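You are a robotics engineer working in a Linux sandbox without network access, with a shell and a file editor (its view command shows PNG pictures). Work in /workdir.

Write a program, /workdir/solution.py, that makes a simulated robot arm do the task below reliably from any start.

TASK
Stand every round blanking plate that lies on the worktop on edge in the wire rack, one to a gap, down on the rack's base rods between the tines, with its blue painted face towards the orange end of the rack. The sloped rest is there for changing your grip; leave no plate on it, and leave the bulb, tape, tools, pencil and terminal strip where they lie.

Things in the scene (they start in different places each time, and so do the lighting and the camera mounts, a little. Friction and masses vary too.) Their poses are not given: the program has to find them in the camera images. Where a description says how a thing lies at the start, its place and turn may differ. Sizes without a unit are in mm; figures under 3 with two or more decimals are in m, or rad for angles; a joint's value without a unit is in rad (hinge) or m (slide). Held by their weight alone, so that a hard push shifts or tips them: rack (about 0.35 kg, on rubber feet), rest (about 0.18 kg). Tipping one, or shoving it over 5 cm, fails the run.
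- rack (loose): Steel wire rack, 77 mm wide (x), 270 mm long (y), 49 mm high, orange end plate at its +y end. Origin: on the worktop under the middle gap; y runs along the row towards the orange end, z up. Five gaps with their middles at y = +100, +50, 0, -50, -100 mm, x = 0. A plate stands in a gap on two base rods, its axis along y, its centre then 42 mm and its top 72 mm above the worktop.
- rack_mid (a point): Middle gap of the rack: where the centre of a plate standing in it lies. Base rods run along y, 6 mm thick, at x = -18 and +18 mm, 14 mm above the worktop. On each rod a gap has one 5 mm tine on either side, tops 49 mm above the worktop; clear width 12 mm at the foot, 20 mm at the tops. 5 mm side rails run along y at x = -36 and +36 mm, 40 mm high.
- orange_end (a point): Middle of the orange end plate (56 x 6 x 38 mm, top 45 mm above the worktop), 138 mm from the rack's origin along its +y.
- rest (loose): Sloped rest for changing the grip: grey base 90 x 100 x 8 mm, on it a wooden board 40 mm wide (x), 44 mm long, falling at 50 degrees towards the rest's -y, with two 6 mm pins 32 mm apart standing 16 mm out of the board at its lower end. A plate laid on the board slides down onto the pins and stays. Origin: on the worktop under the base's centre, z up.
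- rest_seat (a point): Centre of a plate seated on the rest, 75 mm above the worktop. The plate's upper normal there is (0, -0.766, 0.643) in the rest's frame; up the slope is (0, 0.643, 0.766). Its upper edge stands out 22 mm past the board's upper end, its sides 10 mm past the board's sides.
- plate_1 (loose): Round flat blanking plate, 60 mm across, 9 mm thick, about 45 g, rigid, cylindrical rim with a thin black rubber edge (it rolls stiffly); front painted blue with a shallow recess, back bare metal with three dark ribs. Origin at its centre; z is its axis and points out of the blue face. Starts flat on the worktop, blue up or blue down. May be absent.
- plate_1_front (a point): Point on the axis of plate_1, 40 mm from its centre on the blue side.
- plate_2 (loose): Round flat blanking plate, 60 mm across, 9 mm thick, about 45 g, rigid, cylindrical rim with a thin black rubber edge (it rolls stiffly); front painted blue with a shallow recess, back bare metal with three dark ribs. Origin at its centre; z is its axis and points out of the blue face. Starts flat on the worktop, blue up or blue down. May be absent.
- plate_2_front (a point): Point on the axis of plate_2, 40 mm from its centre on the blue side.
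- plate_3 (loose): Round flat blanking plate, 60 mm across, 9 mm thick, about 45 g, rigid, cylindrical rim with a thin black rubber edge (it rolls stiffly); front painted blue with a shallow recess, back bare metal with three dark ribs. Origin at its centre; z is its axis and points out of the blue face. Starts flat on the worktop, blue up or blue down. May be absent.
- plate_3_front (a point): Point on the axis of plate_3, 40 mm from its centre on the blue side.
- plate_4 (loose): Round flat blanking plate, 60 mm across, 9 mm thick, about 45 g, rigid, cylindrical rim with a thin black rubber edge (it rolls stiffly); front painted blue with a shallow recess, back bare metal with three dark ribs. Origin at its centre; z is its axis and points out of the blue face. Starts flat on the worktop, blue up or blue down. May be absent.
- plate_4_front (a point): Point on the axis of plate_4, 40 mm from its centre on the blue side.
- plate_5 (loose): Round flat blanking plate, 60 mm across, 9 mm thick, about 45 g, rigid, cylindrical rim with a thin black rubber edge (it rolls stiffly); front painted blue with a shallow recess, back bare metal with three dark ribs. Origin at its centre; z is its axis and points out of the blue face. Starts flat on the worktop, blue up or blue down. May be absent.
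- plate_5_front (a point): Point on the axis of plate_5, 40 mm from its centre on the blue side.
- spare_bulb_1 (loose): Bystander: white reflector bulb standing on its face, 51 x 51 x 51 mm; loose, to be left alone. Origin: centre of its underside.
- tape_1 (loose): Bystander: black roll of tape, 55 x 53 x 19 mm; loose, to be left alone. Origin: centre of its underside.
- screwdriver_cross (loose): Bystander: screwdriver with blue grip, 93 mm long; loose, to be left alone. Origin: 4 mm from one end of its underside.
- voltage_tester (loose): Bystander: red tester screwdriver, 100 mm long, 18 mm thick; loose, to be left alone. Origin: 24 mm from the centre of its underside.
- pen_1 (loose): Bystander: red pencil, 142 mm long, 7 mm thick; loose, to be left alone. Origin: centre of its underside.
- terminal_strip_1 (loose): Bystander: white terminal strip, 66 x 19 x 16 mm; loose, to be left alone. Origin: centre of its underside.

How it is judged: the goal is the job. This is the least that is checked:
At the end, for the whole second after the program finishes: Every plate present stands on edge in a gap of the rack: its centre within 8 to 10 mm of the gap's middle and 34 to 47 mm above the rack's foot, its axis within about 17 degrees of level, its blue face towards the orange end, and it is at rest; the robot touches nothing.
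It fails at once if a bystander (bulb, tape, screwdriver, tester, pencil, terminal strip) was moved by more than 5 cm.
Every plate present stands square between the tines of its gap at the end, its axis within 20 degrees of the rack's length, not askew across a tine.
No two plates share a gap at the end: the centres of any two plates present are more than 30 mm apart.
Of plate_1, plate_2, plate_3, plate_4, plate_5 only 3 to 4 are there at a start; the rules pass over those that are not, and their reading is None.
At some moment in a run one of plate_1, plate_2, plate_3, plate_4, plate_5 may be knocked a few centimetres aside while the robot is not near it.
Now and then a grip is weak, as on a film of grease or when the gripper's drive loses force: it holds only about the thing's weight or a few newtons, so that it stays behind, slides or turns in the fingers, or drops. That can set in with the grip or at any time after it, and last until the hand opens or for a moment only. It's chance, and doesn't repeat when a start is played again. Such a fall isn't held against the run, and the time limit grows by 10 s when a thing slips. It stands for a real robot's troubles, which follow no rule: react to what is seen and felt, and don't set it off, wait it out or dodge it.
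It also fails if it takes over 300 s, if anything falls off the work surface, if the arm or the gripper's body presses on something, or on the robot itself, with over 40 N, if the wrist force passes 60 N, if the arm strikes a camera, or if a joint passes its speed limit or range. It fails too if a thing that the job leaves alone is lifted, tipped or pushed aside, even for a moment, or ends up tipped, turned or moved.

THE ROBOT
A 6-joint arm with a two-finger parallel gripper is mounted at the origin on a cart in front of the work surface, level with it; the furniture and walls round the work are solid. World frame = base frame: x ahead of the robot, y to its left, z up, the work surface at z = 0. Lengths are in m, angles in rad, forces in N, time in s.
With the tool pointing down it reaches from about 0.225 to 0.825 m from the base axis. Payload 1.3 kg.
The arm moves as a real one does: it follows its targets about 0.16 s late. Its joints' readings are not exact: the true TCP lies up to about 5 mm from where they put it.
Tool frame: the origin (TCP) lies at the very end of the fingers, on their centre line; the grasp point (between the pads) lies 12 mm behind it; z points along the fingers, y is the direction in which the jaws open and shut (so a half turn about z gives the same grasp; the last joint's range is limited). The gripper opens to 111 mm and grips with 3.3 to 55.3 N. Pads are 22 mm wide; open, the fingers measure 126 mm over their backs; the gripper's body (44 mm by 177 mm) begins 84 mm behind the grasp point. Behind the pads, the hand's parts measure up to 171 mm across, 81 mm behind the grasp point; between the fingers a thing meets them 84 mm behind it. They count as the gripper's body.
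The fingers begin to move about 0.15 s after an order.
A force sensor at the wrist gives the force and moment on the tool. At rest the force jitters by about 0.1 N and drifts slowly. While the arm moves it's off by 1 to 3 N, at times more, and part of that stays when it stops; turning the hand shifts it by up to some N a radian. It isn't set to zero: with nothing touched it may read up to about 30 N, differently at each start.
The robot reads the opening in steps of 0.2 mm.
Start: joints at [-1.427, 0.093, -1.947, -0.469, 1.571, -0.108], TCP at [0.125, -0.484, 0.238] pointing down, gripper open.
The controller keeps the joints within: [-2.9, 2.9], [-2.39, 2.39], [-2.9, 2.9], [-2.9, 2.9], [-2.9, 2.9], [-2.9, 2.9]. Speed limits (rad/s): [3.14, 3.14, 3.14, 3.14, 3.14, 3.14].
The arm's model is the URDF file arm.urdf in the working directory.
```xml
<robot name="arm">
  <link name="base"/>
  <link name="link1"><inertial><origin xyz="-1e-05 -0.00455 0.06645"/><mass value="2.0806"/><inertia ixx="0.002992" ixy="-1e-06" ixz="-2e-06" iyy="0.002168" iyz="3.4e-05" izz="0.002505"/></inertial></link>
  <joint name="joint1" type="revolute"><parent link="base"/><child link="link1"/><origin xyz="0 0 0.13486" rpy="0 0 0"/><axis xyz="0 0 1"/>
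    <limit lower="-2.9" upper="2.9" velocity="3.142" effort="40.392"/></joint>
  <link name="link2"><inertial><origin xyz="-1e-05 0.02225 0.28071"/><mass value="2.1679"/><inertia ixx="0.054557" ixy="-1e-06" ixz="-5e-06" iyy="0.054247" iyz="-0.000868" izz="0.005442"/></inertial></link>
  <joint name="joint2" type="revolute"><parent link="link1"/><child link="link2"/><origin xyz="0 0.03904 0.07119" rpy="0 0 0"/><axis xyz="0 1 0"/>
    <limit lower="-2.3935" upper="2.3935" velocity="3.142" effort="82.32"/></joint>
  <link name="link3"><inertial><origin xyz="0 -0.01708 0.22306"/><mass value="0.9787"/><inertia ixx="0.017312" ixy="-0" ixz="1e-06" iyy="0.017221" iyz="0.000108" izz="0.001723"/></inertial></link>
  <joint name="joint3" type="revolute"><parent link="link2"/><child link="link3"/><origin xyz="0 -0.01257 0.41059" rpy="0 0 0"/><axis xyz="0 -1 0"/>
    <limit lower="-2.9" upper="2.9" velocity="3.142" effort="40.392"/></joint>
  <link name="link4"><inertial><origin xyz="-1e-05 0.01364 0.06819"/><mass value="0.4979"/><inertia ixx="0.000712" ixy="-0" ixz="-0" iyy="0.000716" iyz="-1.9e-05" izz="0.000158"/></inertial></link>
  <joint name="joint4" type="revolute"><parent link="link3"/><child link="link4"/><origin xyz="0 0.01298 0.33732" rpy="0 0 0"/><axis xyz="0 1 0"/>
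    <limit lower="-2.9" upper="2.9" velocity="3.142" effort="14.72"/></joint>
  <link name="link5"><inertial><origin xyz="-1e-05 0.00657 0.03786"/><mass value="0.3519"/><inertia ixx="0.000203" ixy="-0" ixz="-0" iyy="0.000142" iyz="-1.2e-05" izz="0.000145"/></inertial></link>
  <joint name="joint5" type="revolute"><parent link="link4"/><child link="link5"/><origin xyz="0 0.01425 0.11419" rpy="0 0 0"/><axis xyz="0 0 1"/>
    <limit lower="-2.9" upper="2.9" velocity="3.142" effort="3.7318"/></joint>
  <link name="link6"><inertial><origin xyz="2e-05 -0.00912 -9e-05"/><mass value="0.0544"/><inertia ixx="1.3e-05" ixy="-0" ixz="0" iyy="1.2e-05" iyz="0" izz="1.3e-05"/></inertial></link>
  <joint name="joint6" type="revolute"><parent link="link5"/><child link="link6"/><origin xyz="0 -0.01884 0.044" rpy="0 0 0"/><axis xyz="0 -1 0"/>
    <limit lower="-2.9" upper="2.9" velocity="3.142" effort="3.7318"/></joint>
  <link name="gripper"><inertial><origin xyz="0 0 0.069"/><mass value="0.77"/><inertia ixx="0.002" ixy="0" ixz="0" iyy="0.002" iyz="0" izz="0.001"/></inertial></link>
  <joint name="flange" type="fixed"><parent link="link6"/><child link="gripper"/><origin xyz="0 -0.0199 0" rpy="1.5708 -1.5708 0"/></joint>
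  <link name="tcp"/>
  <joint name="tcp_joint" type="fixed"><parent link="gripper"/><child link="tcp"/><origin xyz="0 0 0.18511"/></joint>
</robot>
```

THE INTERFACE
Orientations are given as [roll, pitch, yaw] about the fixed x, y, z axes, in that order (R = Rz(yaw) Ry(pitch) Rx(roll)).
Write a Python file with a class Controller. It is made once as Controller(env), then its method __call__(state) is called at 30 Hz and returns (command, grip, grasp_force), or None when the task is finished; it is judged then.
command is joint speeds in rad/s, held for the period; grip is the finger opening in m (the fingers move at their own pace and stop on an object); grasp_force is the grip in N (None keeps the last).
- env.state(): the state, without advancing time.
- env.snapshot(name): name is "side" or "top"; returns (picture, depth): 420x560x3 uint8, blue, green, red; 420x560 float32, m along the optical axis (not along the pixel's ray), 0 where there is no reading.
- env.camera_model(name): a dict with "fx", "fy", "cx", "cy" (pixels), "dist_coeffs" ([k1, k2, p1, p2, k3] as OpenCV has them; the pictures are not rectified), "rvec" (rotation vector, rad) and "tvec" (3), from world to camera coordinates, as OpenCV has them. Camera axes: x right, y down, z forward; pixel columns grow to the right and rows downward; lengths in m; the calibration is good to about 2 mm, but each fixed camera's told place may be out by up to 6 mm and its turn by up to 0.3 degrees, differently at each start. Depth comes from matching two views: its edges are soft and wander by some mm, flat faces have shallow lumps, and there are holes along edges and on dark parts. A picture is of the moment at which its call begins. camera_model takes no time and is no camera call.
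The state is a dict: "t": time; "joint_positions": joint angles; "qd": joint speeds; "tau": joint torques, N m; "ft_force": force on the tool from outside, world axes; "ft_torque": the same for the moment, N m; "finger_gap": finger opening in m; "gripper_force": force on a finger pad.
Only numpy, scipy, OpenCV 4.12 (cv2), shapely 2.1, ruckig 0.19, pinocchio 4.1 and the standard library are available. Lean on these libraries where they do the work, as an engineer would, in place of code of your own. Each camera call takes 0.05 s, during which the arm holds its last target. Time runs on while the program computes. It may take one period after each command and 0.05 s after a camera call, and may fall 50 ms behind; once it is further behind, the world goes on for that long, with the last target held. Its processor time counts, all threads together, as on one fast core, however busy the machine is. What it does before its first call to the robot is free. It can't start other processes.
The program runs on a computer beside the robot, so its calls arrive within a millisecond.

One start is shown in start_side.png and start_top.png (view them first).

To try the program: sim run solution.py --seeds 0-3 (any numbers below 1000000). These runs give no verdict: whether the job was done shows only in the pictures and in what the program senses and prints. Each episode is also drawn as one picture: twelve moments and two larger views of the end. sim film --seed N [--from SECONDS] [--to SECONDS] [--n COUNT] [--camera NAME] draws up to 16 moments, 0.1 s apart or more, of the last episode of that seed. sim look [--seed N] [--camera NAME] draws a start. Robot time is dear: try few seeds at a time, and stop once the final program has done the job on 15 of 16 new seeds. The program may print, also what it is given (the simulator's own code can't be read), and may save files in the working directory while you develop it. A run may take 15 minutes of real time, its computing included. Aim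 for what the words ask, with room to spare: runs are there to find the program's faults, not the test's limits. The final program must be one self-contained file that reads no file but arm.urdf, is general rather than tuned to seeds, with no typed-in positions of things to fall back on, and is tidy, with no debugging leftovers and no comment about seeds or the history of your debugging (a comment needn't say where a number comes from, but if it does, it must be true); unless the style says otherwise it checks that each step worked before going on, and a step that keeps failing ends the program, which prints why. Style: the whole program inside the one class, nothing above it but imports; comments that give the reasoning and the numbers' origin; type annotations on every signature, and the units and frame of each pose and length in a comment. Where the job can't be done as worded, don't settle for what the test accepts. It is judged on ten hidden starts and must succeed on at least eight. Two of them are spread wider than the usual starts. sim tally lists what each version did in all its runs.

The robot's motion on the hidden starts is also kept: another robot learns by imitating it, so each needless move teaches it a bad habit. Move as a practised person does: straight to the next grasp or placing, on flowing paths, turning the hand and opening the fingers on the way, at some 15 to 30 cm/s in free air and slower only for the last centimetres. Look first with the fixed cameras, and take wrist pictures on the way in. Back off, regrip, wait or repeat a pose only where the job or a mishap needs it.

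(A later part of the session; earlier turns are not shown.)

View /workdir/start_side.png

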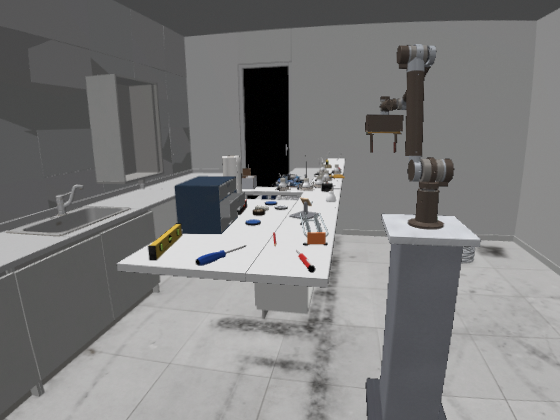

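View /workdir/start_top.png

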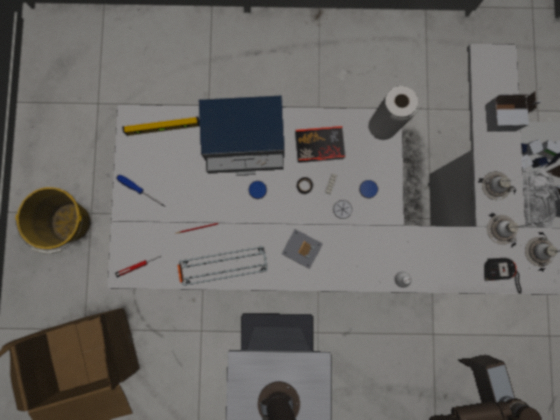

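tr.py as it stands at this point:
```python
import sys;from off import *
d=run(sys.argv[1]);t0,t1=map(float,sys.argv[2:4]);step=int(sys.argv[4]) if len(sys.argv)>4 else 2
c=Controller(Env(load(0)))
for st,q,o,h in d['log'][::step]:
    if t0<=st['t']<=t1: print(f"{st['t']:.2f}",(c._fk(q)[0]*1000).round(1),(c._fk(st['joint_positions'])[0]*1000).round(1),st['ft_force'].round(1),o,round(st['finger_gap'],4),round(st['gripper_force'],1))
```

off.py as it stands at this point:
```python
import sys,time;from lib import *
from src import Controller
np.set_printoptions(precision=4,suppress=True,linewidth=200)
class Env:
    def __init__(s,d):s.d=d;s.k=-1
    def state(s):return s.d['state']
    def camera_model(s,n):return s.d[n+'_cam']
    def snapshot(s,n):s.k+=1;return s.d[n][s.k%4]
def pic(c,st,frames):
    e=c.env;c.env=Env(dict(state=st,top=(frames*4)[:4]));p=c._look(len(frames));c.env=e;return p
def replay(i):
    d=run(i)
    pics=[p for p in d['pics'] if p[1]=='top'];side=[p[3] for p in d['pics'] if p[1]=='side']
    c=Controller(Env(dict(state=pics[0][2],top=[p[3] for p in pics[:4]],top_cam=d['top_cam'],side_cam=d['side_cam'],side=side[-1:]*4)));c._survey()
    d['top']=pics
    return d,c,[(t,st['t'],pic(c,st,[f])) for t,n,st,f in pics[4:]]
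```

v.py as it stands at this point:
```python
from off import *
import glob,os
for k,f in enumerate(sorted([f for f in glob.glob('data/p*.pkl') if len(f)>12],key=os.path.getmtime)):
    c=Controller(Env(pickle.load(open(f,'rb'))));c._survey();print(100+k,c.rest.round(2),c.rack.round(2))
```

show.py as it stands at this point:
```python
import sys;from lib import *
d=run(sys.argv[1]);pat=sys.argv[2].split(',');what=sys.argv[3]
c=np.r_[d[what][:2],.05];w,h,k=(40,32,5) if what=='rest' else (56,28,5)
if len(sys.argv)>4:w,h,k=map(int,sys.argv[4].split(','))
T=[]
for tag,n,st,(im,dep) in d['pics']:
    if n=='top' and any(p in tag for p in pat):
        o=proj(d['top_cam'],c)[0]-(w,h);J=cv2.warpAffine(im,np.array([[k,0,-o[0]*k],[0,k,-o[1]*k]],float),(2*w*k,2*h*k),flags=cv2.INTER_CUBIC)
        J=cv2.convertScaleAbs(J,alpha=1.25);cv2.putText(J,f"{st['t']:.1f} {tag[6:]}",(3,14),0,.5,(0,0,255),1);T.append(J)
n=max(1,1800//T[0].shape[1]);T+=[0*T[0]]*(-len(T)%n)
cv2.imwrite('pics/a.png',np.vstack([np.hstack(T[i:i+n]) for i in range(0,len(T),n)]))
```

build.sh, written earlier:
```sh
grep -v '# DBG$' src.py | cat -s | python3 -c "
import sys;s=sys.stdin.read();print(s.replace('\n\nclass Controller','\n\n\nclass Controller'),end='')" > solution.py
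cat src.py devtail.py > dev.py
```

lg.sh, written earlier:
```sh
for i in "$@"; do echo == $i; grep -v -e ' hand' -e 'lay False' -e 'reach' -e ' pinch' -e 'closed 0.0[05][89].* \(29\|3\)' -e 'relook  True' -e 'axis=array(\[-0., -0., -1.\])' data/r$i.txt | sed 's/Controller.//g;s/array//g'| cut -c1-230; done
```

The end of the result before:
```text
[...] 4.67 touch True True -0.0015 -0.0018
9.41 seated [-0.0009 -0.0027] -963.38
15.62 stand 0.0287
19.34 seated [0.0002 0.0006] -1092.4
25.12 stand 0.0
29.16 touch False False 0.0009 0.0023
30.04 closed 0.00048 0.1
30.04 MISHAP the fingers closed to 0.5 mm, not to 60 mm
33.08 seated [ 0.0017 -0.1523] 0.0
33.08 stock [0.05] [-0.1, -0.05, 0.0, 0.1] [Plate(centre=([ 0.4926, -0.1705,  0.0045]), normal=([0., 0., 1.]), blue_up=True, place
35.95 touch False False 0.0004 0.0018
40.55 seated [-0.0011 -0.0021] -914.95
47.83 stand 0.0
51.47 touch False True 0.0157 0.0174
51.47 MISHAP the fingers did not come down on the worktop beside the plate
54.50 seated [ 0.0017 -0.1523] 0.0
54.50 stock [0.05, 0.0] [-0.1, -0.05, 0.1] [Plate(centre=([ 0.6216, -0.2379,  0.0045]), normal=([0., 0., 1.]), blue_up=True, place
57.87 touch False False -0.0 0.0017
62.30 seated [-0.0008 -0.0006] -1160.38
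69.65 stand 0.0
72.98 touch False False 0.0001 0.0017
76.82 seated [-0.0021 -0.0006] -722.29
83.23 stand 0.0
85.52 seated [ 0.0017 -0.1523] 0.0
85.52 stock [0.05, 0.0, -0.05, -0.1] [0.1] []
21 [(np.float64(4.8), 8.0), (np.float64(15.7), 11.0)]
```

```bash
cd /workdir; python3 tr.py 21 50.9 51.9 1; grep -e ' grip' data/r21.txt | sed -n 4p; cat > v.py <<'E'
from off import *
d,c,P=replay(21);T=c.things;print(T[np.linalg.norm(T[:,:2]-[.6436,-.218],axis=1)<.06].round(3)[:8])
E
python3 v.py
```

```text
50.90 [ 645.1 -224.6   38.5] [ 631.1 -238.1   76. ] [-4.3 -1.7 -0.1] 0.082 0.0821 0.0
50.93 [ 646.6 -223.2   33. ] [ 633.2 -237.1   69.6] [-3.4  0.  -0.7] 0.082 0.0821 0.0
50.97 [ 647.9 -222.1   28.2] [ 634.9 -236.3   63.1] [-4.1 -0.2 -0.5] 0.082 0.0821 0.0
51.00 [ 648.9 -221.1   24.3] [ 636.4 -235.9   56.6] [-3.6 -0.4 -0.8] 0.082 0.0821 0.0
51.03 [ 649.8 -220.3   21.2] [ 637.6 -235.5   50.3] [-3.9 -0.4 -1.1] 0.082 0.0821 0.0
51.07 [ 650.4 -219.8   18.9] [ 638.8 -234.8   44.3] [-3.6 -0.3 -1.7] 0.082 0.0821 0.0
51.10 [ 650.8 -219.4   17.4] [ 640.1 -233.8   38.9] [-4.1  0.2 -1.3] 0.082 0.0821 0.0
51.13 [ 651.  -219.2   16.7] [ 641.5 -232.6   34.2] [-3.7 -0.1 -2.1] 0.082 0.0821 0.0
51.17 [ 651.1 -219.2   16.3] [ 643.  -231.3   30.2] [-3.4  0.3 -1.3] 0.082 0.0821 0.0
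51.20 [ 651.1 -219.1   16. ] [ 644.5 -229.8   26.9] [-4.6  0.1 -1. ] 0.082 0.0821 0.0
51.23 [ 651.1 -219.1   15.3] [ 645.8 -228.2   24.2] [-4.2  0.  -1. ] 0.082 0.0821 0.0
51.27 [ 651.1 -219.1   14.4] [ 647.  -226.6   22.2] [-4.   0.6 -1.2] 0.082 0.0821 0.0
51.30 [ 651.1 -219.1   13.4] [ 648.2 -224.9   20.8] [-3.5  0.8 -1.2] 0.082 0.0821 0.0
51.33 [ 651.1 -219.1   12.4] [ 649.2 -223.4   19.7] [-3.5  0.8 -1.3] 0.082 0.0821 0.0
51.37 [ 651.1 -219.1   11.4] [ 650.1 -222.    18.7] [-3.9 -0.  -1.1] 0.082 0.0821 0.0
51.40 [ 651.1 -219.1   10.4] [ 650.8 -220.6   17.6] [-3.1  0.5 -1.2] 0.082 0.0821 0.0
51.43 [ 651.1 -219.1    9.4] [ 651.3 -219.4   16.4] [-3.2  0.5 -1.3] 0.082 0.0821 0.0
51.47 [ 651.1 -219.1   17.7] [ 652.  -218.7   15.7] [-4.6  0.1  2.4] 0.082 0.0821 1.5
51.50 [ 651.1 -219.1   18. ] [ 652.9 -218.4   15.6] [-4.2  0.   3.1] 0.082 0.0821 1.9
51.53 [ 651.1 -219.1   18.7] [ 653.6 -218.1   15.6] [-3.5 -0.4  2.4] 0.082 0.0821 1.6
51.57 [ 651.1 -219.1   19.8] [ 653.6 -218.    15.5] [-4.4 -0.3  1.5] 0.082 0.0821 1.3
51.60 [ 651.1 -219.1   21.1] [ 653.5 -217.9   15.5] [-3.4 -0.4  0.6] 0.082 0.0821 0.8
51.63 [ 651.1 -219.1   22.4] [ 652.7 -217.7   15.5] [-3.7  0.6 -0.1] 0.082 0.0821 0.5
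51.67 [ 651.1 -219.1   23.7] [ 651.7 -218.    15.8] [-3.7  0.5 -1.3] 0.082 0.0821 0.0
51.70 [ 651.1 -219.1   25. ] [ 650.9 -218.7   16.3] [-3.5  0.7 -1.8] 0.082 0.0821 0.0
51.73 [ 651.1 -219.1   26. ] [ 650.4 -219.4   17.5] [-4.3  0.1 -1.8] 0.082 0.0821 0.0
51.77 [ 651.1 -219.1   26.8] [ 650.2 -219.9   19.1] [-3.7  0.2 -1.4] 0.082 0.0821 0.0
51.80 [ 651.1 -219.1   27.7] [ 650.2 -220.2   20.9] [-3.7  0.1 -0.5] 0.082 0.0821 0.0
51.83 [ 651.1 -219.1   29.1] [ 650.3 -220.1   22.6] [-3.6 -0.  -0.8] 0.082 0.0821 0.0
51.87 [ 651.1 -219.1   31.3] [ 650.6 -219.9   24.2] [-3.2 -0.2 -0.8] 0.082 0.0821 0.0
51.90 [ 651.1 -219.1   34.2] [ 650.8 -219.7   25.6] [-3.5 -0.3 -0.7] 0.082 0.0821 0.0
48.72 grip Controller.Grip(axis=array([-0., -0., -1.]), jaw=array([-0.7934, -0.6088, -0.    ]), opening=0.082, by_rim=True) 0.014
[[ 0.69  -0.181  0.015]
 [ 0.69  -0.184  0.015]
 [ 0.69  -0.187  0.013]
 [ 0.687 -0.178  0.015]
 [ 0.686 -0.181  0.015]
 [ 0.687 -0.184  0.015]
 [ 0.687 -0.187  0.013]
 [ 0.684 -0.178  0.011]]
```

```bash
cd /workdir; sh build.sh; awk 'length>120' solution.py; grep -c -i -e dbg -e seed solution.py; md5sum solution.py; sim run solution.py --seeds 2000-2007 | tee final1.txt | grep -v drawn
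```

```text
0
b6f74fd89cfa8b818476f645411abf08  solution.py
seed 2000: ran (51.38 s, 0.56 s of it while the program computed)
  peaks (forces smoothed over 0.04 s; joint_speed as a share of its limit): {'wrist_N': 5.73, 'joint_speed': 0.66}
  printed:
    42.9 s: the grip feels weak; gripping again
    done: 3 plates stand in the rack
seed 2001: ran (67.26 s, 0.71 s of it while the program computed)
  peaks (forces smoothed over 0.04 s; joint_speed as a share of its limit): {'wrist_N': 16.84, 'joint_speed': 0.66}
  printed:
    done: 4 plates stand in the rack
seed 2002: ran (52.55 s, 0.8 s of it while the program computed)
  peaks (forces smoothed over 0.04 s; joint_speed as a share of its limit): {'wrist_N': 11.27, 'joint_speed': 0.66}
  printed:
    42.9 s: the grip feels weak; gripping again
    done: 3 plates stand in the rack
seed 2003: ran (66.38 s, 0.59 s of it while the program computed)
  peaks (forces smoothed over 0.04 s; joint_speed as a share of its limit): {'wrist_N': 5.54, 'joint_speed': 0.66}
  printed:
    done: 4 plates stand in the rack
seed 2004: ran (65.5 s, 0.52 s of it while the program computed)
  peaks (forces smoothed over 0.04 s; joint_speed as a share of its limit): {'wrist_N': 3.78, 'joint_speed': 0.66}
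  printed:
    done: 4 plates stand in the rack
seed 2005: ran (53.86 s, 0.66 s of it while the program computed)
  peaks (forces smoothed over 0.04 s; joint_speed as a share of its limit): {'wrist_N': 12.33, 'joint_speed': 0.66}
  printed:
    11.7 s: the grip feels weak; gripping again
    22.5 s: the grip feels weak; gripping again
    done: 3 plates stand in the rack
seed 2006: ran (85.3 s, 12.22 s of it while the program computed)
  peaks (forces smoothed over 0.04 s; joint_speed as a share of its limit): {'wrist_N': 9.33, 'joint_speed': 0.66}
  printed:
    39.0 s: the plate did not settle on the rest
    50.5 s: the plate did not settle on the rest
    61.7 s: the plate did not settle on the rest
    73.6 s: the grip feels weak; gripping again
    78.0 s: the plate did not settle on the rest
    stopped: the steps keep failing, with 1 plates left
seed 2007: ran (50.14 s, 0.74 s of it while the program computed)
  peaks (forces smoothed over 0.04 s; joint_speed as a share of its limit): {'wrist_N': 4.29, 'joint_speed': 0.66}
  printed:
    done: 3 plates stand in the rack
8 run
```

```bash
cd /workdir; sim run dev.py --seeds 2006 | tail -9; sh lg.sh 22 | cut -c1-140; python3 show.py 22 _lay,_stock rest 36,28,4
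```

View /workdir/pics/a.png

```text
seed 2006: ran (64.67 s, 0.4 s of it while the program computed)
  peaks (forces smoothed over 0.04 s; joint_speed as a share of its limit): {'wrist_N': 9.38, 'joint_speed': 0.66}
  printed:
    done: 4 plates stand in the rack
    log 22 [-0.0043 -0.      0.0003  0.0003  0.0031 -0.0021  0.003  -0.0001  0.004  -0.0005  0.0004]
seed 2006 drawn, picture: /workdir/pics/film_64_2006.png
1 run
== 22
0.00 rest [0.4798 0.0848 0.32  ] 5.667685508728027 rack [ 0.615   0.1508 -0.0739] 40.43204116821289
0.00 plates [(([ 0.4814, -0.256 ]), True), (([ 0.5115, -0.0859]), True), (([ 0.5119, -0.3691]), False), (([ 0.6227, -0.1312]), False)]
4.33 touch True True -0.0013 -0.0009
8.29 refit [0.0001 0.0001 0.0007] 1.01 1
8.82 seated [0.001  0.0021] -1156.8
15.97 stand 0.006
16.23 refit [ 0.     -0.0004 -0.0119] 1.02 1
19.71 touch False False 0.0004 0.0016
23.01 refit [ 0.0001 -0.0001 -0.0008] 1.02 1
23.54 seated [0.0006 0.0025] -1185.95
30.89 stand 0.0
31.14 refit [0.0001 0.0006 0.0215] 0.87 1
34.59 touch False False 0.0002 0.0017
38.06 refit [ 0.     -0.0003 -0.0002] 1.03 1
38.59 seated [-0.0014  0.0032] -773.53
44.88 stand 0.003
45.12 refit [-0.0003 -0.0005 -0.0009] 0.87 1
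49.08 touch False False 0.0002 0.0017
53.24 refit [ 0.0002 -0.0002  0.0024] 1.06 1
53.77 seated [0.0008 0.001 ] -829.9
60.19 stand 0.0
60.44 refit [ 0.0005  0.004  -0.0009] 0.73 344
62.94 refit [ 0.0001  0.0003 -0.0142] 1.0 1
62.94 refit [0.0001 0.0003 0.0002] 1.09 1
62.94 seated [ 0.0623 -0.114 ] 0.0
62.94 stock [0.1, 0.05, -0.05, -0.1] [0.0] []
```

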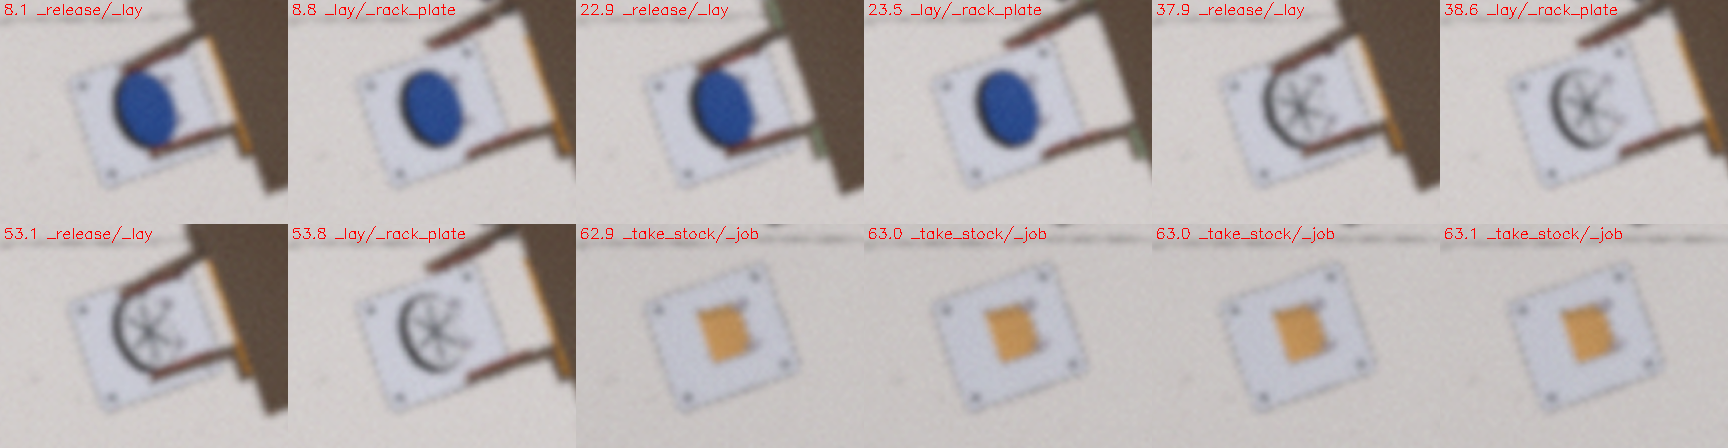

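```bash
cd /workdir && cat src.py | sed -n 1,620p
```

```bash
cd /workdir && cat src.py | sed -n '621,$p' | head -c 29000
```

```text
import itertools
from dataclasses import dataclass
from typing import Any, Callable, Generator, Iterator, Optional, Sequence

import cv2
import numpy as np
import pinocchio as pin
import ruckig
from scipy import ndimage, optimize


class Controller:
    """Stands the blanking plates in the wire rack, blue face towards the orange end.

    A flat plate can be gripped only by its rim, and the rack's side rails leave no room for that
    grip. So each plate is picked by the rim, laid on the sloped rest, pinched by its upper edge,
    turned and lowered into a gap. The top camera finds the things and also watches the hand, which
    takes out the errors of its own mount and of the joint readings.

    Units are m, rad, N and s; positions and directions are in the world frame unless a comment
    names another. Two kinds of pose are used:
      ground pose (rack, rest): [x, y, yaw] in the world as the top camera sees it;
      hand pose: [TCP position (3), tool z axis (3), joint 6] in the world as the joint readings
        give it. The TCP lies on joint 6's axis, so that joint (the "twist") is planned by itself.
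    The steps are generators that yield once per control period.
    """

    DT = 1 / 30  # s, control period
    UP = np.array([0.0, 0.0, 1.0])

    # The arm. LEAD and STICTION are rounded from fits to logged tracking errors, joint by joint.
    HOME = np.array([-1.427, 0.093, -1.947, -0.469, 1.571, -0.108])  # rad, stated start joints
    LEAD = np.array([-0.005, 0.010, 0.017, -0.009, -0.003, -0.015])  # s, lag beyond the common 0.16 s
    STICTION = np.array([0.001, 0.005, 0.0028, 0.0015, 0.002, 0.0])  # rad, extra lag after reversing
    MAX_JOINT_SPEED = 2.6  # rad/s, limit 3.14
    MAX_TWIST = 2.83  # rad, limit 2.9
    CRUISE = 0.28  # m/s in free air
    GRIP_FORCE = 30.0  # N, for a plate of 0.45 N

    # The things, from the task's description.
    RADIUS = 0.030  # m, plate
    THICK = 0.009  # m, plate
    GAPS = (-0.10, -0.05, 0.0, 0.05, 0.10)  # m, along the rack's y
    STANDING = 0.042  # m, height of a racked plate's centre
    SEAT = np.array([0.0, -0.0035, 0.075])  # m, rest frame; y is measured in pictures
    SEAT_NORMAL = np.array([0.0, -0.766, 0.643])  # rest frame
    SEAT_SLOPE = np.array([0.0, 0.643, 0.766])  # rest frame, up the slope

    # The grips.
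    RIM_OPEN = 0.082  # m, leaves 11 mm on each side of the rim
    PINCH_OPEN = 0.032  # m, leaves 11 mm on each side of the faces
    PINCH = 0.015  # m, fingertips to plate centre: 15 mm of bite, 7 mm short of the rest's board

    MAX_MISHAPS = 4  # in a row, with no plate racked in between
    MAX_ROUNDS = 12  # fresh looks at the whole scene; more would not fit into the 300 s

    class Mishap(Exception):
        """A step did not work: look again and carry on from what is seen."""

    class Stuck(Exception):
        """The job cannot go on."""

    @dataclass
    class Picture:
        """A top camera picture."""
        colour: np.ndarray  # blue, green, red, 0..255
        grey: np.ndarray
        height: np.ndarray  # m above the worktop, NaN where there is no reading
        joints: np.ndarray  # rad, read at the moment of the picture

    @dataclass(eq=False)
    class Plate:
        """A plate as the top camera sees it."""
        centre: np.ndarray  # m, world
        normal: np.ndarray  # world, out of the upper face
        blue_up: bool
        place: str  # "flat" on the worktop, "seated" on the rest, or "astray" after a fall

    @dataclass
    class Grip:
        """A way to take hold of a plate."""
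        axis: np.ndarray  # world, tool z
        jaw: np.ndarray  # world, tool y
        opening: float  # m, on the way in
        by_rim: bool  # otherwise a pinch across the faces

    @dataclass
    class Pinch:
        """A grip on the seated plate's upper edge, and the gap that it suits."""
        out: np.ndarray  # world, from the plate's centre towards the hand
        reach: float  # m, from the fingertips to the plate's centre
        sign: int  # +1 if tool y points out of the blue face
        gap: float  # m, along the rack's y

    def __init__(self, env: Any) -> None:
        self.model = pin.buildModelFromUrdf("arm.urdf")
        self.data = self.model.createData()
        self.tcp = self.model.getFrameId("tcp")
        self.env = env
        self.camera = env.camera_model("top")
        self.eye, self.rays = self._rays(self.camera)
        self.depth_bias = np.zeros(self.rays.shape[:2])  # m, height that the bare worktop seems to have

        # Unknown errors: camera place (3, m), camera turn (3, rad), joints 1 to 5 (rad). Their
        # spreads are about half of the stated worst cases (6 mm, 0.3 degrees, 5 mm at the TCP).
        self.error = np.zeros(11)
        self.error_cov = np.diag(np.repeat([0.0035, 0.0025, 0.003], [3, 3, 5]) ** 2)

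        # Speeds add up onto the arm's own target. That starts at the stated joints, while the
        # readings at rest lie up to 0.01 rad off them.
        self.state = env.state()
        read = np.array(self.state["joint_positions"])
        self.q = self.HOME.copy() if np.abs(read - self.HOME).max() < 0.02 else read
        self.sent = self.q.copy()
        self.direction = np.zeros(6)  # -1..1, the way each joint last turned
        self.direction_settled = np.zeros(6)

        position, rotation = self._fk(self.q)
        self.goal = np.r_[position, rotation[:, 2], self.q[5]]  # hand pose at the end of all legs
        self.legs: list[tuple[float, ruckig.Trajectory, np.ndarray, np.ndarray]] = []
        self.clock = 0.0  # s along the legs
        self.pace = 1.0  # rate of that clock
        self.opening = self.RIM_OPEN
        self.held: Optional[float] = None  # m, finger gap on the plate being carried

        # The scene; _survey fills these in.
        self.rack: np.ndarray  # ground pose
        self.rest: np.ndarray  # ground pose
        self.rack_match: float  # their scores in the first, unhindered view
        self.rest_match: float
        self.things: np.ndarray  # m, world, points on top of bystanders and furniture
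        self.tall_things: np.ndarray  # those of them that the hand's body could meet
        self.empty: Controller.Picture  # the scene without plates
        self.bench: np.ndarray  # the pixels where a plate can land
        self.white: float  # the worktop's grey level
        self.total = 0  # plates in the job
        self.plates: list[Controller.Plate] = []  # those still to be racked
        self.racked: list[float] = []  # gaps that hold a plate, m along the rack's y
        self.free = list(self.GAPS)  # gaps with nothing in or over them
        self.script = self._job()

    def __call__(self, state: dict) -> Optional[tuple[np.ndarray, float, float]]:
        self.state = state
        try:
            next(self.script)
        except StopIteration:
            return None
        self.clock += self.pace * self.DT
        pose = self._pose_now()
        q = self._ik(pose[:3], self._unit(pose[3:6]), np.r_[self.q[:5], pose[6]])
        # Unequal lag and friction would swing the TCP 3 to 4 mm off its line, so both are fed
        # forward. Friction reverses over 3 mrad; the arm's servo takes it up within 0.45 s.
        self.direction = np.clip(self.direction + (q - self.q) / 0.003, -1, 1)
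        self.direction_settled += (self.direction - self.direction_settled) * self.DT / 0.45
        target = q + self.LEAD * (q - self.q) / self.DT + self.STICTION * (self.direction - self.direction_settled)
        speed = (target - self.sent) / self.DT
        speed /= max(1.0, np.abs(speed).max() / self.MAX_JOINT_SPEED)
        self.q, self.sent = q, self.sent + speed * self.DT
        return speed, self.opening, self.GRIP_FORCE

    def dbg(self, *a): pass  # DBG

    # ------------------------------------------------------------------ the job

    def _job(self) -> Iterator[None]:
        """Racks plate after plate, and ends when a last look shows them all standing."""
        try:
            self._survey()
            mishaps = 0
            for _ in range(self.MAX_ROUNDS):
                try:
                    while self.plates:
                        yield from self._rack_plate(self._next_plate())
                        mishaps = 0
                except self.Mishap as mishap:
                    print(f"{self.state['t']:.1f} s: {mishap}")
                    self.dbg('MISHAP', mishap)  # DBG
                    mishaps += 1
                    yield from self._back_out()
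                yield from self._step_aside()
                self._take_stock()
                if not self.plates:
                    print(f"done: {len(self.racked)} plates stand in the rack")
                    return
                if mishaps >= self.MAX_MISHAPS:
                    break
            raise self.Stuck(f"the steps keep failing, with {len(self.plates)} plates left")
        except self.Stuck as reason:
            print(f"stopped: {reason}")

    def _next_plate(self) -> Plate:
        """A seated or fallen plate may be in the others' way, so it goes first. Next come those that
        need a half turn, since joint 6 has the most room for it at the far gaps; then the nearest."""
        upper_faces_orange = np.cos(self.rest[2] - self.rack[2]) < 0
        return min(self.plates, key=lambda plate: (("seated", "astray", "flat").index(plate.place),
                                                   plate.blue_up == upper_faces_orange,
                                                   np.linalg.norm(plate.centre - self.goal[:3])))

    def _rack_plate(self, plate: Plate) -> Iterator[None]:
        """Takes one plate from wherever it is, by way of the rest, into the rack."""
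        if plate.place == "seated":
            self.plates.remove(plate)
        else:
            grip, reach = yield from (self._pick(plate) if plate.place == "flat" else self._retrieve(plate))
            self.plates.remove(plate)
            plate = yield from self._lay(grip.by_rim, reach)
        for _ in range(2):
            pinch = self._plan_pinch(plate)
            yield from self._pinch(plate, pinch)
            if (yield from self._stand(pinch)):
                return
            print(f"{self.state['t']:.1f} s: the plate does not enter its gap; taking a new grip")
            plate = yield from self._lay(False, pinch.reach)
        raise self.Mishap("the plate does not enter its gap")

    def _pick(self, plate: Plate) -> Generator[None, None, tuple[Grip, float]]:
        """Lifts a flat plate by its rim. Returns the grip and the reach: how far the plate's
        centre lies beyond the TCP along tool z (m)."""
        grip = self._plan_grip(plate)

        def above(height: float, shift: np.ndarray = np.zeros(3)) -> np.ndarray:
            """Hand pose with the fingertips this high (m) at the plate, moved by `shift` (m, world)."""
            return self._aim(np.r_[plate.centre[:2], height] + shift, grip.axis, grip.jaw)

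        # Travel at 100 mm, over the rest (78 mm) and the bulb (51 mm). The plate may have been
        # knocked, so look again just before the arm hides it.
        self.opening = grip.opening
        self._go(above(0.10))
        while self._time_left() > 0.5 and self._clear_of_arm(self.state["joint_positions"], plate.centre) > 24:
            yield
        picture = self._look()
        self._sight_hand(picture)
        if self._follow_knocks(picture, plate):
            grip = self._plan_grip(plate)
            self.opening = grip.opening
            self._go(above(0.10))
        yield from self._until(0.45)
        self._go(above(0.018))
        yield from self._until(0.1)

        # The rim is only 9 mm high and the TCP up to 5 mm off, so feel for the worktop until its
        # height is known. The grip is taken 1.5 to 2 mm above it, where the fingers do not drag.
        row = np.r_[np.zeros(6), self._jacobian(self.q)[2]]
        unsure = row @ self.error_cov @ row > 0.0008 ** 2
        if unsure:
            self._sight_hand(self._look())
        touched = yield from self._feel(above(-0.008 if unsure else 0.0015), 0.016 if unsure else 0.03, 2.5, 0.002)
        height = self._tcp_read()[2]
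        self.dbg('touch', unsure, touched, round(height, 4), round(height + row @ self.error, 4))  # DBG
        if touched and height < 0.006 and self._learn(row[None], np.array([-height]), 0.0004):
            yield from self._pause(0.2)
        elif touched or unsure:
            raise self.Mishap("the fingers did not come down on the worktop beside the plate")
        aside = self._way_from_under(plate)
        taken = yield from self._grasp(2 * self.RADIUS, above(0.002, aside) if aside.any() else above(0.10))
        if aside.any():
            self._go(above(0.002, aside), 0.1)
            yield from self._until(0.15)
        self._go(above(0.10, aside))
        return grip, taken[2] + row @ self.error - self.THICK / 2

    def _retrieve(self, plate: Plate) -> Generator[None, None, tuple[Grip, float]]:
        """Lifts a plate that lies tilted, raised or on edge. Returns as _pick does."""
        grip = self._plan_grip(plate)

        def at(reach: float, shift: np.ndarray = np.zeros(3)) -> np.ndarray:
            """Hand pose `reach` (m) short of the plate's centre, moved by `shift` (m, world)."""
            return self._aim(plate.centre - reach * grip.axis + shift, grip.axis, grip.jaw)

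        # Reaches (m): where feeling begins, where it aims, and the most that still grips. The pose is
        # good to some mm only, so a rim grip aims 3 mm past the lower face and may meet the support.
        near, deep, shallow = (0.025, -0.0075, 0.002) if grip.by_rim else (0.048, self.PINCH, 0.024)
        self.opening = grip.opening
        self._go(at(near, self.UP * max(0.14 - at(near)[2], 0.02)))
        yield from self._until(0.2)
        self._go(at(near), 0.15)
        yield from self._until(0.1)
        touched = yield from self._feel(at(deep), 0.02, 2.5, 0.002)
        reach = (at(0.0) - self.goal)[:3] @ grip.axis
        self.dbg('retrieve', touched, reach)  # DBG
        if touched:
            yield from self._pause(0.2)
        if reach > shallow:
            raise self.Mishap("the fingers met something on their way to a fallen plate")

        # Draw it out gently: sideways if something hangs over it, else upwards or along the fingers.
        way = self._way_from_under(plate)
        if not way.any():
            way = 0.04 * (self.UP if grip.by_rim else -grip.axis)
        yield from self._grasp(2 * self.RADIUS if grip.by_rim else self.THICK, at(reach, way), 0.003)
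        if (yield from self._feel(at(reach, way), 0.04, 4.0)):
            raise self.Mishap("a fallen plate is caught on something")
        self._go(at(reach, way + self.UP * max(0.12 - (plate.centre + way)[2], 0.01)))
        return grip, reach

    def _lay(self, by_rim: bool, reach: float) -> Generator[None, None, Plate]:
        """Lays the held plate on the rest and returns it as seen there. `reach` is as in _pick."""
< truncated lines 298-352 >
...rray:
            """Hand pose with the plate's centre this high (m) over the worktop at the gap."""
            return self._aim(self._placed(self.rack, np.array([0.0, pinch.gap, height + pinch.reach])), -self.UP, jaw)

        # At 120 mm the plate clears those in the rack by 18 mm; at 73 mm it reaches the tines' tops.
        self._go(over(0.12), bow=0.012 * self.UP)
        yield from self._until(0.3)
        self._go(over(0.088), 0.15)
        yield from self._until(0.1)
        self._sight_hand(self._look())
        # A stop below 66 mm is on a rod or a side rail, with the plate already between its tines.
        yield from self._feel(over(self.STANDING), 0.035)
        self.dbg('stand', round(self.goal[2] - over(self.STANDING)[2], 4))  # DBG
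        if self.goal[2] > over(0.066)[2]:
            yield from self._leave(over(0.12))
            return False
        picture = yield from self._release(0.026)
        self.racked.append(pinch.gap)
        self.free.remove(pinch.gap)
        self.rest = self._refit(self._rest_score(picture), self.rest, self.rest_match)
        yield from self._leave(over(0.10))
        yield from self._until(0.3)
        return True

    def _back_out(self) -> Iterator[None]:
        """After a mishap: brakes, lets go, and withdraws along the fingers if they are low down."""
        self.held = None
        if self.legs:
            for pace in np.linspace(0.9, 0.1, 9):
                self.pace = pace
                yield
        self.goal, self.legs, self.pace = self._pose_now(), [], 1.0
        self.goal[3:6] = self._unit(self.goal[3:6])
        if self.opening == 0.0:
            self.opening = min(self.state["finger_gap"] + 0.014, self.RIM_OPEN)
            yield from self._pause(0.4)
        if self.goal[2] < 0.115:
            yield from self._leave(self.goal - 0.04 * np.r_[self.goal[3:6], np.zeros(4)])
            yield from self._until(0.3)
            self._go(np.r_[self.goal[:2], max(self.goal[2], 0.125), self.goal[3:]])
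            yield from self._until(0.4)

    def _step_aside(self) -> Iterator[None]:
        """Draws the hand back to 0.28 m from the base, where it hides nothing on the worktop."""
        position = 0.28 * self._unit(self.goal[:3] * [1, 1, 0]) + 0.15 * self.UP
        self._go(np.r_[position, -self.UP, self.goal[6]])
        yield from self._until(0.0)
        yield from self._pause(0.2)

    # ------------------------------------------------------------------ fingers

    def _grasp(self, width: float, towards: np.ndarray, tolerance: float = 0.002) -> Generator[None, None, np.ndarray]:
        """Grips, checks that the fingers stop at `width` (m), and eases off towards a hand pose.
        If the pads' force gives way while the plate is still on its support, it grips afresh.
        Returns where the TCP was read (m, world) when the grip was taken."""
        opening, pose = self.opening, self.goal.copy()
        for _ in range(3):
            self.opening = 0.0
            yield from self._pause(0.25)
            self._sight_hand(self._look())
            gaps: list[float] = []
            while len(gaps) < 3 or (abs(gaps[-1] - gaps[-3]) > 0.0005 and len(gaps) < 60):
                gaps.append(self.state["finger_gap"])
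                yield
            self.dbg('closed', gaps[-1], round(self.state['gripper_force'], 1))  # DBG
            if abs(gaps[-1] - width) > tolerance:
                raise self.Mishap(f"the fingers closed to {gaps[-1] * 1000:.1f} mm, not to {width * 1000:.0f} mm")
            taken = self._tcp_read()
            self._ease_off(towards)
            while self.state["gripper_force"] > 0.5 * self.GRIP_FORCE:
                if self._time_left() <= 0.15:
                    self.held = gaps[-1]
                    return taken
                yield
            print(f"{self.state['t']:.1f} s: the grip feels weak; gripping again")
            self.dbg('WEAK')  # DBG
            self.opening = opening
            self.goal, self.legs = self._pose_now(), []
            self._go(pose, 0.04)
            yield from self._pause(0.5)
        raise self.Mishap("the grip stays weak")

    def _release(self, opening: float) -> Generator[None, None, Picture]:
        """Opens to `opening` (m), and returns a picture taken while the fingers get going."""
        clear = self.state["finger_gap"] + 0.007
        self.held, self.opening = None, opening
        yield from self._pause(0.1)
        picture = self._look()
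        self._sight_hand(picture)
        for _ in range(45):
            if self.state["finger_gap"] > clear:
                return picture
            yield
        raise self.Stuck("the fingers do not open")

    # ------------------------------------------------------------------ motion

    def _go(self, pose: np.ndarray, speed: float = CRUISE, bow: np.ndarray = np.zeros(3)) -> None:
        """Starts a leg to a hand pose at `speed` (m/s), bowed out at its middle by `bow` (m, world).
        Legs add up, so one that starts while the last is braking rounds the corner between them."""
        move = pose - self.goal
        # Turns count as lengths: at cruising speed the hand tilts at 1.3 rad/s and twists at 2 rad/s.
        length = max(np.linalg.norm(move[:3]), 0.22 * np.linalg.norm(move[3:6]), 0.14 * abs(move[6]), 1e-5)
        limits = ruckig.InputParameter(1)
        limits.current_position, limits.target_position = [0.0], [1.0]
        limits.max_velocity, limits.max_acceleration, limits.max_jerk = [speed / length], [0.8 / length], [6 / length]
        timing = ruckig.Trajectory(1)
        ruckig.Ruckig(1).calculate(limits, timing)
        self.legs.append((self.clock, timing, move, np.r_[bow, np.zeros(4)]))
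        self.goal = pose.copy()

    def _ease_off(self, pose: np.ndarray) -> None:
        """Starts a slow first 9 mm towards a hand pose, for when hand or plate is close to things."""
        move = pose - self.goal
        self._go(self.goal + move * min(1.0, 0.009 / np.linalg.norm(move[:3])), 0.04)

    def _leave(self, pose: np.ndarray) -> Iterator[None]:
        """Eases off, and flows on into a leg to the hand pose."""
        self._ease_off(pose)
        yield from self._until(0.15)
        self._go(pose)

    def _feel(self, pose: np.ndarray, speed: float, force: float = 3.0,
              back: float = 0.001) -> Generator[None, None, bool]:
        """Moves to a hand pose at `speed` (m/s). On meeting `force` (N) it stops `back` (m) short of
        the contact and returns True. The sensor's zero wanders, so the last 0.5 s serve as zero."""
        way = self._unit((pose - self.goal)[:3])
        self._go(pose, speed)
        pushes: list[float] = []
        lagging = 4  # periods that the arm runs on after its target has arrived
        while lagging:
            pushes.append(-self.state["ft_force"] @ way)
            if pushes[-1] - np.median(pushes[-15:]) > force:
                self.goal, self.legs = self._pose_now(), []
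                self.goal[:3] += way * (way @ (self._tcp_read() - self.goal[:3]) - back)
                return True
            if not self.legs:
                lagging -= 1
            yield from self._tick()
        return False

    def _pose_now(self) -> np.ndarray:
        """The hand pose that the running legs ask for at this moment."""
        self.legs = [leg for leg in self.legs if self.clock < leg[0] + leg[1].duration]
        pose = self.goal.copy()
        for begun, timing, move, bow in self.legs:
            done = timing.at_time(self.clock - begun)[0][0]
            pose += (done - 1) * move + 4 * done * (1 - done) * bow
        return pose

    def _time_left(self) -> float:
        """Seconds until the last leg ends."""
        return max((begun + timing.duration - self.clock for begun, timing, _, _ in self.legs), default=0.0)

    def _until(self, left: float) -> Iterator[None]:
        """Runs the legs until `left` seconds of them remain."""
        while self._time_left() > left:
            yield from self._tick()

    def _pause(self, seconds: float) -> Iterator[None]:
        """Lets time pass; legs under way run on."""
        for _ in range(round(seconds / self.DT)):
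            yield from self._tick()

    def _tick(self) -> Iterator[None]:
        """One period. Fingers that close by 3 mm on a carried plate have lost it."""
        yield
        if self.held is not None and self.state["finger_gap"] < self.held - 0.003:
            raise self.Mishap("the plate slipped out of the fingers")

    # ------------------------------------------------------------------ planning

    def _plan_grip(self, plate: Plate) -> Grip:
        """The grip with room for the hand that needs the least turning, now and on to the rest."""
        obstacles = self._obstacles(plate.centre, plate)
        level, slope = self._plane(plate.normal)
        grips = []
        if plate.normal[2] > 0.55:
            grips += [self.Grip(-plate.normal, np.cos(a) * level + np.sin(a) * slope, opening, True)
                      for a in np.linspace(0, 2 * np.pi, 48, endpoint=False) for opening in (self.RIM_OPEN, 0.072)]
        for a, sign, opening in itertools.product(np.linspace(-0.9, 0.9, 7), (1, -1), (0.038, 0.026)):
            out = np.cos(a) * slope + np.sin(a) * level
            if out[2] > 0.45:
                grips.append(self.Grip(-out, sign * plate.normal, opening, False))

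        lay = self._twist(self._placed(self.rest, self.SEAT), -self._turned(self.rest, self.SEAT_NORMAL),
                          self._turned(self.rest, np.array([1.0, 0.0, 0.0])))
        lays = [twist for twist in (lay - np.pi, lay, lay + np.pi) if abs(twist) < self.MAX_TWIST]
        options = []
        q = None
        for grip in grips:
            tip = plate.centre - grip.axis * (-0.003 if grip.by_rim else self.PINCH)
            q = self._ik(tip, grip.axis, q)
            twist = self._twist(tip, grip.axis, grip.jaw, q)
            if abs(twist) > self.MAX_TWIST or np.linalg.norm(self._fk(q)[0] - tip) > 0.001:
                continue
            room = self._room(obstacles, tip, grip)
            turning = 0.5 * abs(twist - self.goal[6]) + min(abs(twist - other) for other in lays)
            # Costs are in rad of turning: a millimetre of missing room weighs 0.4 to 0.6 rad.
            if plate.place == "flat":
                cost = turning + 400 * max(0.012 - room, 0) + 2.5 * (grip.opening < self.RIM_OPEN)
            else:
                # Room matters most; then an upright hand, and jaws that close level.
                cost = (0.2 * turning + 600 * max(0.007 - room, 0) + 2 * grip.axis[2] + abs(grip.jaw[2])
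                        - 80 * (grip.opening - (2 * self.RADIUS if grip.by_rim else self.THICK)))
            options.append((cost, room, grip))
        if not options:
            raise self.Stuck("a plate lies out of reach")
        _, room, grip = min(options, key=lambda option: option[0])
        self.dbg('grip', grip, round(room, 4))  # DBG
        return grip

    def _plan_lay(self, seat: np.ndarray, normal: np.ndarray, by_rim: bool) -> tuple[np.ndarray, np.ndarray]:
        """Tool z and tool y (world) for laying a plate on the seat (m, world). A rim grip has its
        fingers beside the board, and is skewed a little only if the hand's body needs the room."""
        level, slope = self._plane(normal)
        if by_rim:
            ways = [(-normal, sign * (np.cos(skew) * level + np.sin(skew) * slope), abs(skew))
                    for sign in (1, -1) for skew in (0.0, -0.3, 0.3)]
        else:
            ways = [(-slope, sign * normal, 0.0) for sign in (1, -1)]
        options = []
        for axis, jaw, skew in ways:
            twist = self._twist(seat, axis, jaw)
            if abs(twist) < self.MAX_TWIST:
                room = self._room(self.tall_things, seat, self.Grip(axis, jaw, self.RIM_OPEN, by_rim))
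                cost = abs(twist - self.goal[6]) + 8 * skew + 400 * max(0.015 - room, 0)
                options.append((cost + 0.5 * abs(twist), axis, jaw))
        return min(options, key=lambda option: option[0])[1:]

    def _plan_pinch(self, plate: Plate) -> Pinch:
        """Chooses the pinch and the gap together, so that joint 6 stays in range at both. A plate
        that needs a half turn may leave that range; pinching it a little round its edge helps."""
        level, slope = self._plane(plate.normal)
        blue = plate.normal if plate.blue_up else -plate.normal
        orange = self._turned(self.rack, np.array([0.0, 1.0, 0.0]))
        if not self.free:
            raise self.Mishap("no gap is seen to be free")
        # Use the gaps nearest the rest, the farthest of them first, so as not to carry over plates.
        wanted = self.free[min(len(self.plates), len(self.free) - 1)]
        ends = {gap: self._twist(self._placed(self.rack, np.array([0.0, gap, 0.06])), -self.UP, orange)
                for gap in self.free}
        options = []
        for skew in (0.0, -0.15, 0.15, -0.3, 0.3, -0.4, 0.4, -0.5, 0.5):
            out = np.cos(skew) * slope + np.sin(skew) * level
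            reach = self.PINCH + 0.008 * abs(skew)  # keeps the pad's lower corner off the board
            q = self._ik(plate.centre + reach * out, -out)
            start = self._twist(plate.centre + reach * out, -out, blue, q)
            folded = np.maximum(abs(q[2:4]) - (2.6, 2.0), 0).sum()  # rad, elbow and wrist near the arm itself
            room = min(self._room(self.tall_things, plate.centre + distance * out + 0.012 * plate.normal,
                                  self.Grip(-out, blue, self.PINCH_OPEN, False)) for distance in (reach, 0.06))
            for sign, gap in itertools.product((1, -1), self.free):
                first, last = (t if sign > 0 else t - np.copysign(np.pi, t) for t in (start, ends[gap]))
                if max(abs(first), abs(last)) < self.MAX_TWIST:
                    turning = abs(first - self.goal[6]) + abs(last - first) + 0.5 * abs(last)
                    cost = turning + 8 * abs(skew) + 20 * abs(gap - wanted) + 15 * folded + 400 * max(0.01 - room, 0)
                    options.append((cost, self.Pinch(out, reach, sign, gap)))
        if not options:
            raise self.Stuck("joint 6 cannot turn the blue face towards the orange end")
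        self.dbg('pinch', min(options, key=lambda option: option[0]), self.free)  # DBG
        return min(options, key=lambda option: option[0])[1]

    def _way_from_under(self, plate: Plate) -> np.ndarray:
        """The shift (m, world) that frees a low plate lying partly under something, such as the rack's
        rail or the rest's board; zero if it can be lifted as it lies."""
        points = self._obstacles(plate.centre, plate) - plate.centre
        over = points[(points[:, 2] > 0.02) & (np.linalg.norm(points[:, :2], axis=1) < self.RADIUS + 0.002)]
        if plate.centre[2] > 0.022 or len(over) < 2:
            return np.zeros(3)
```

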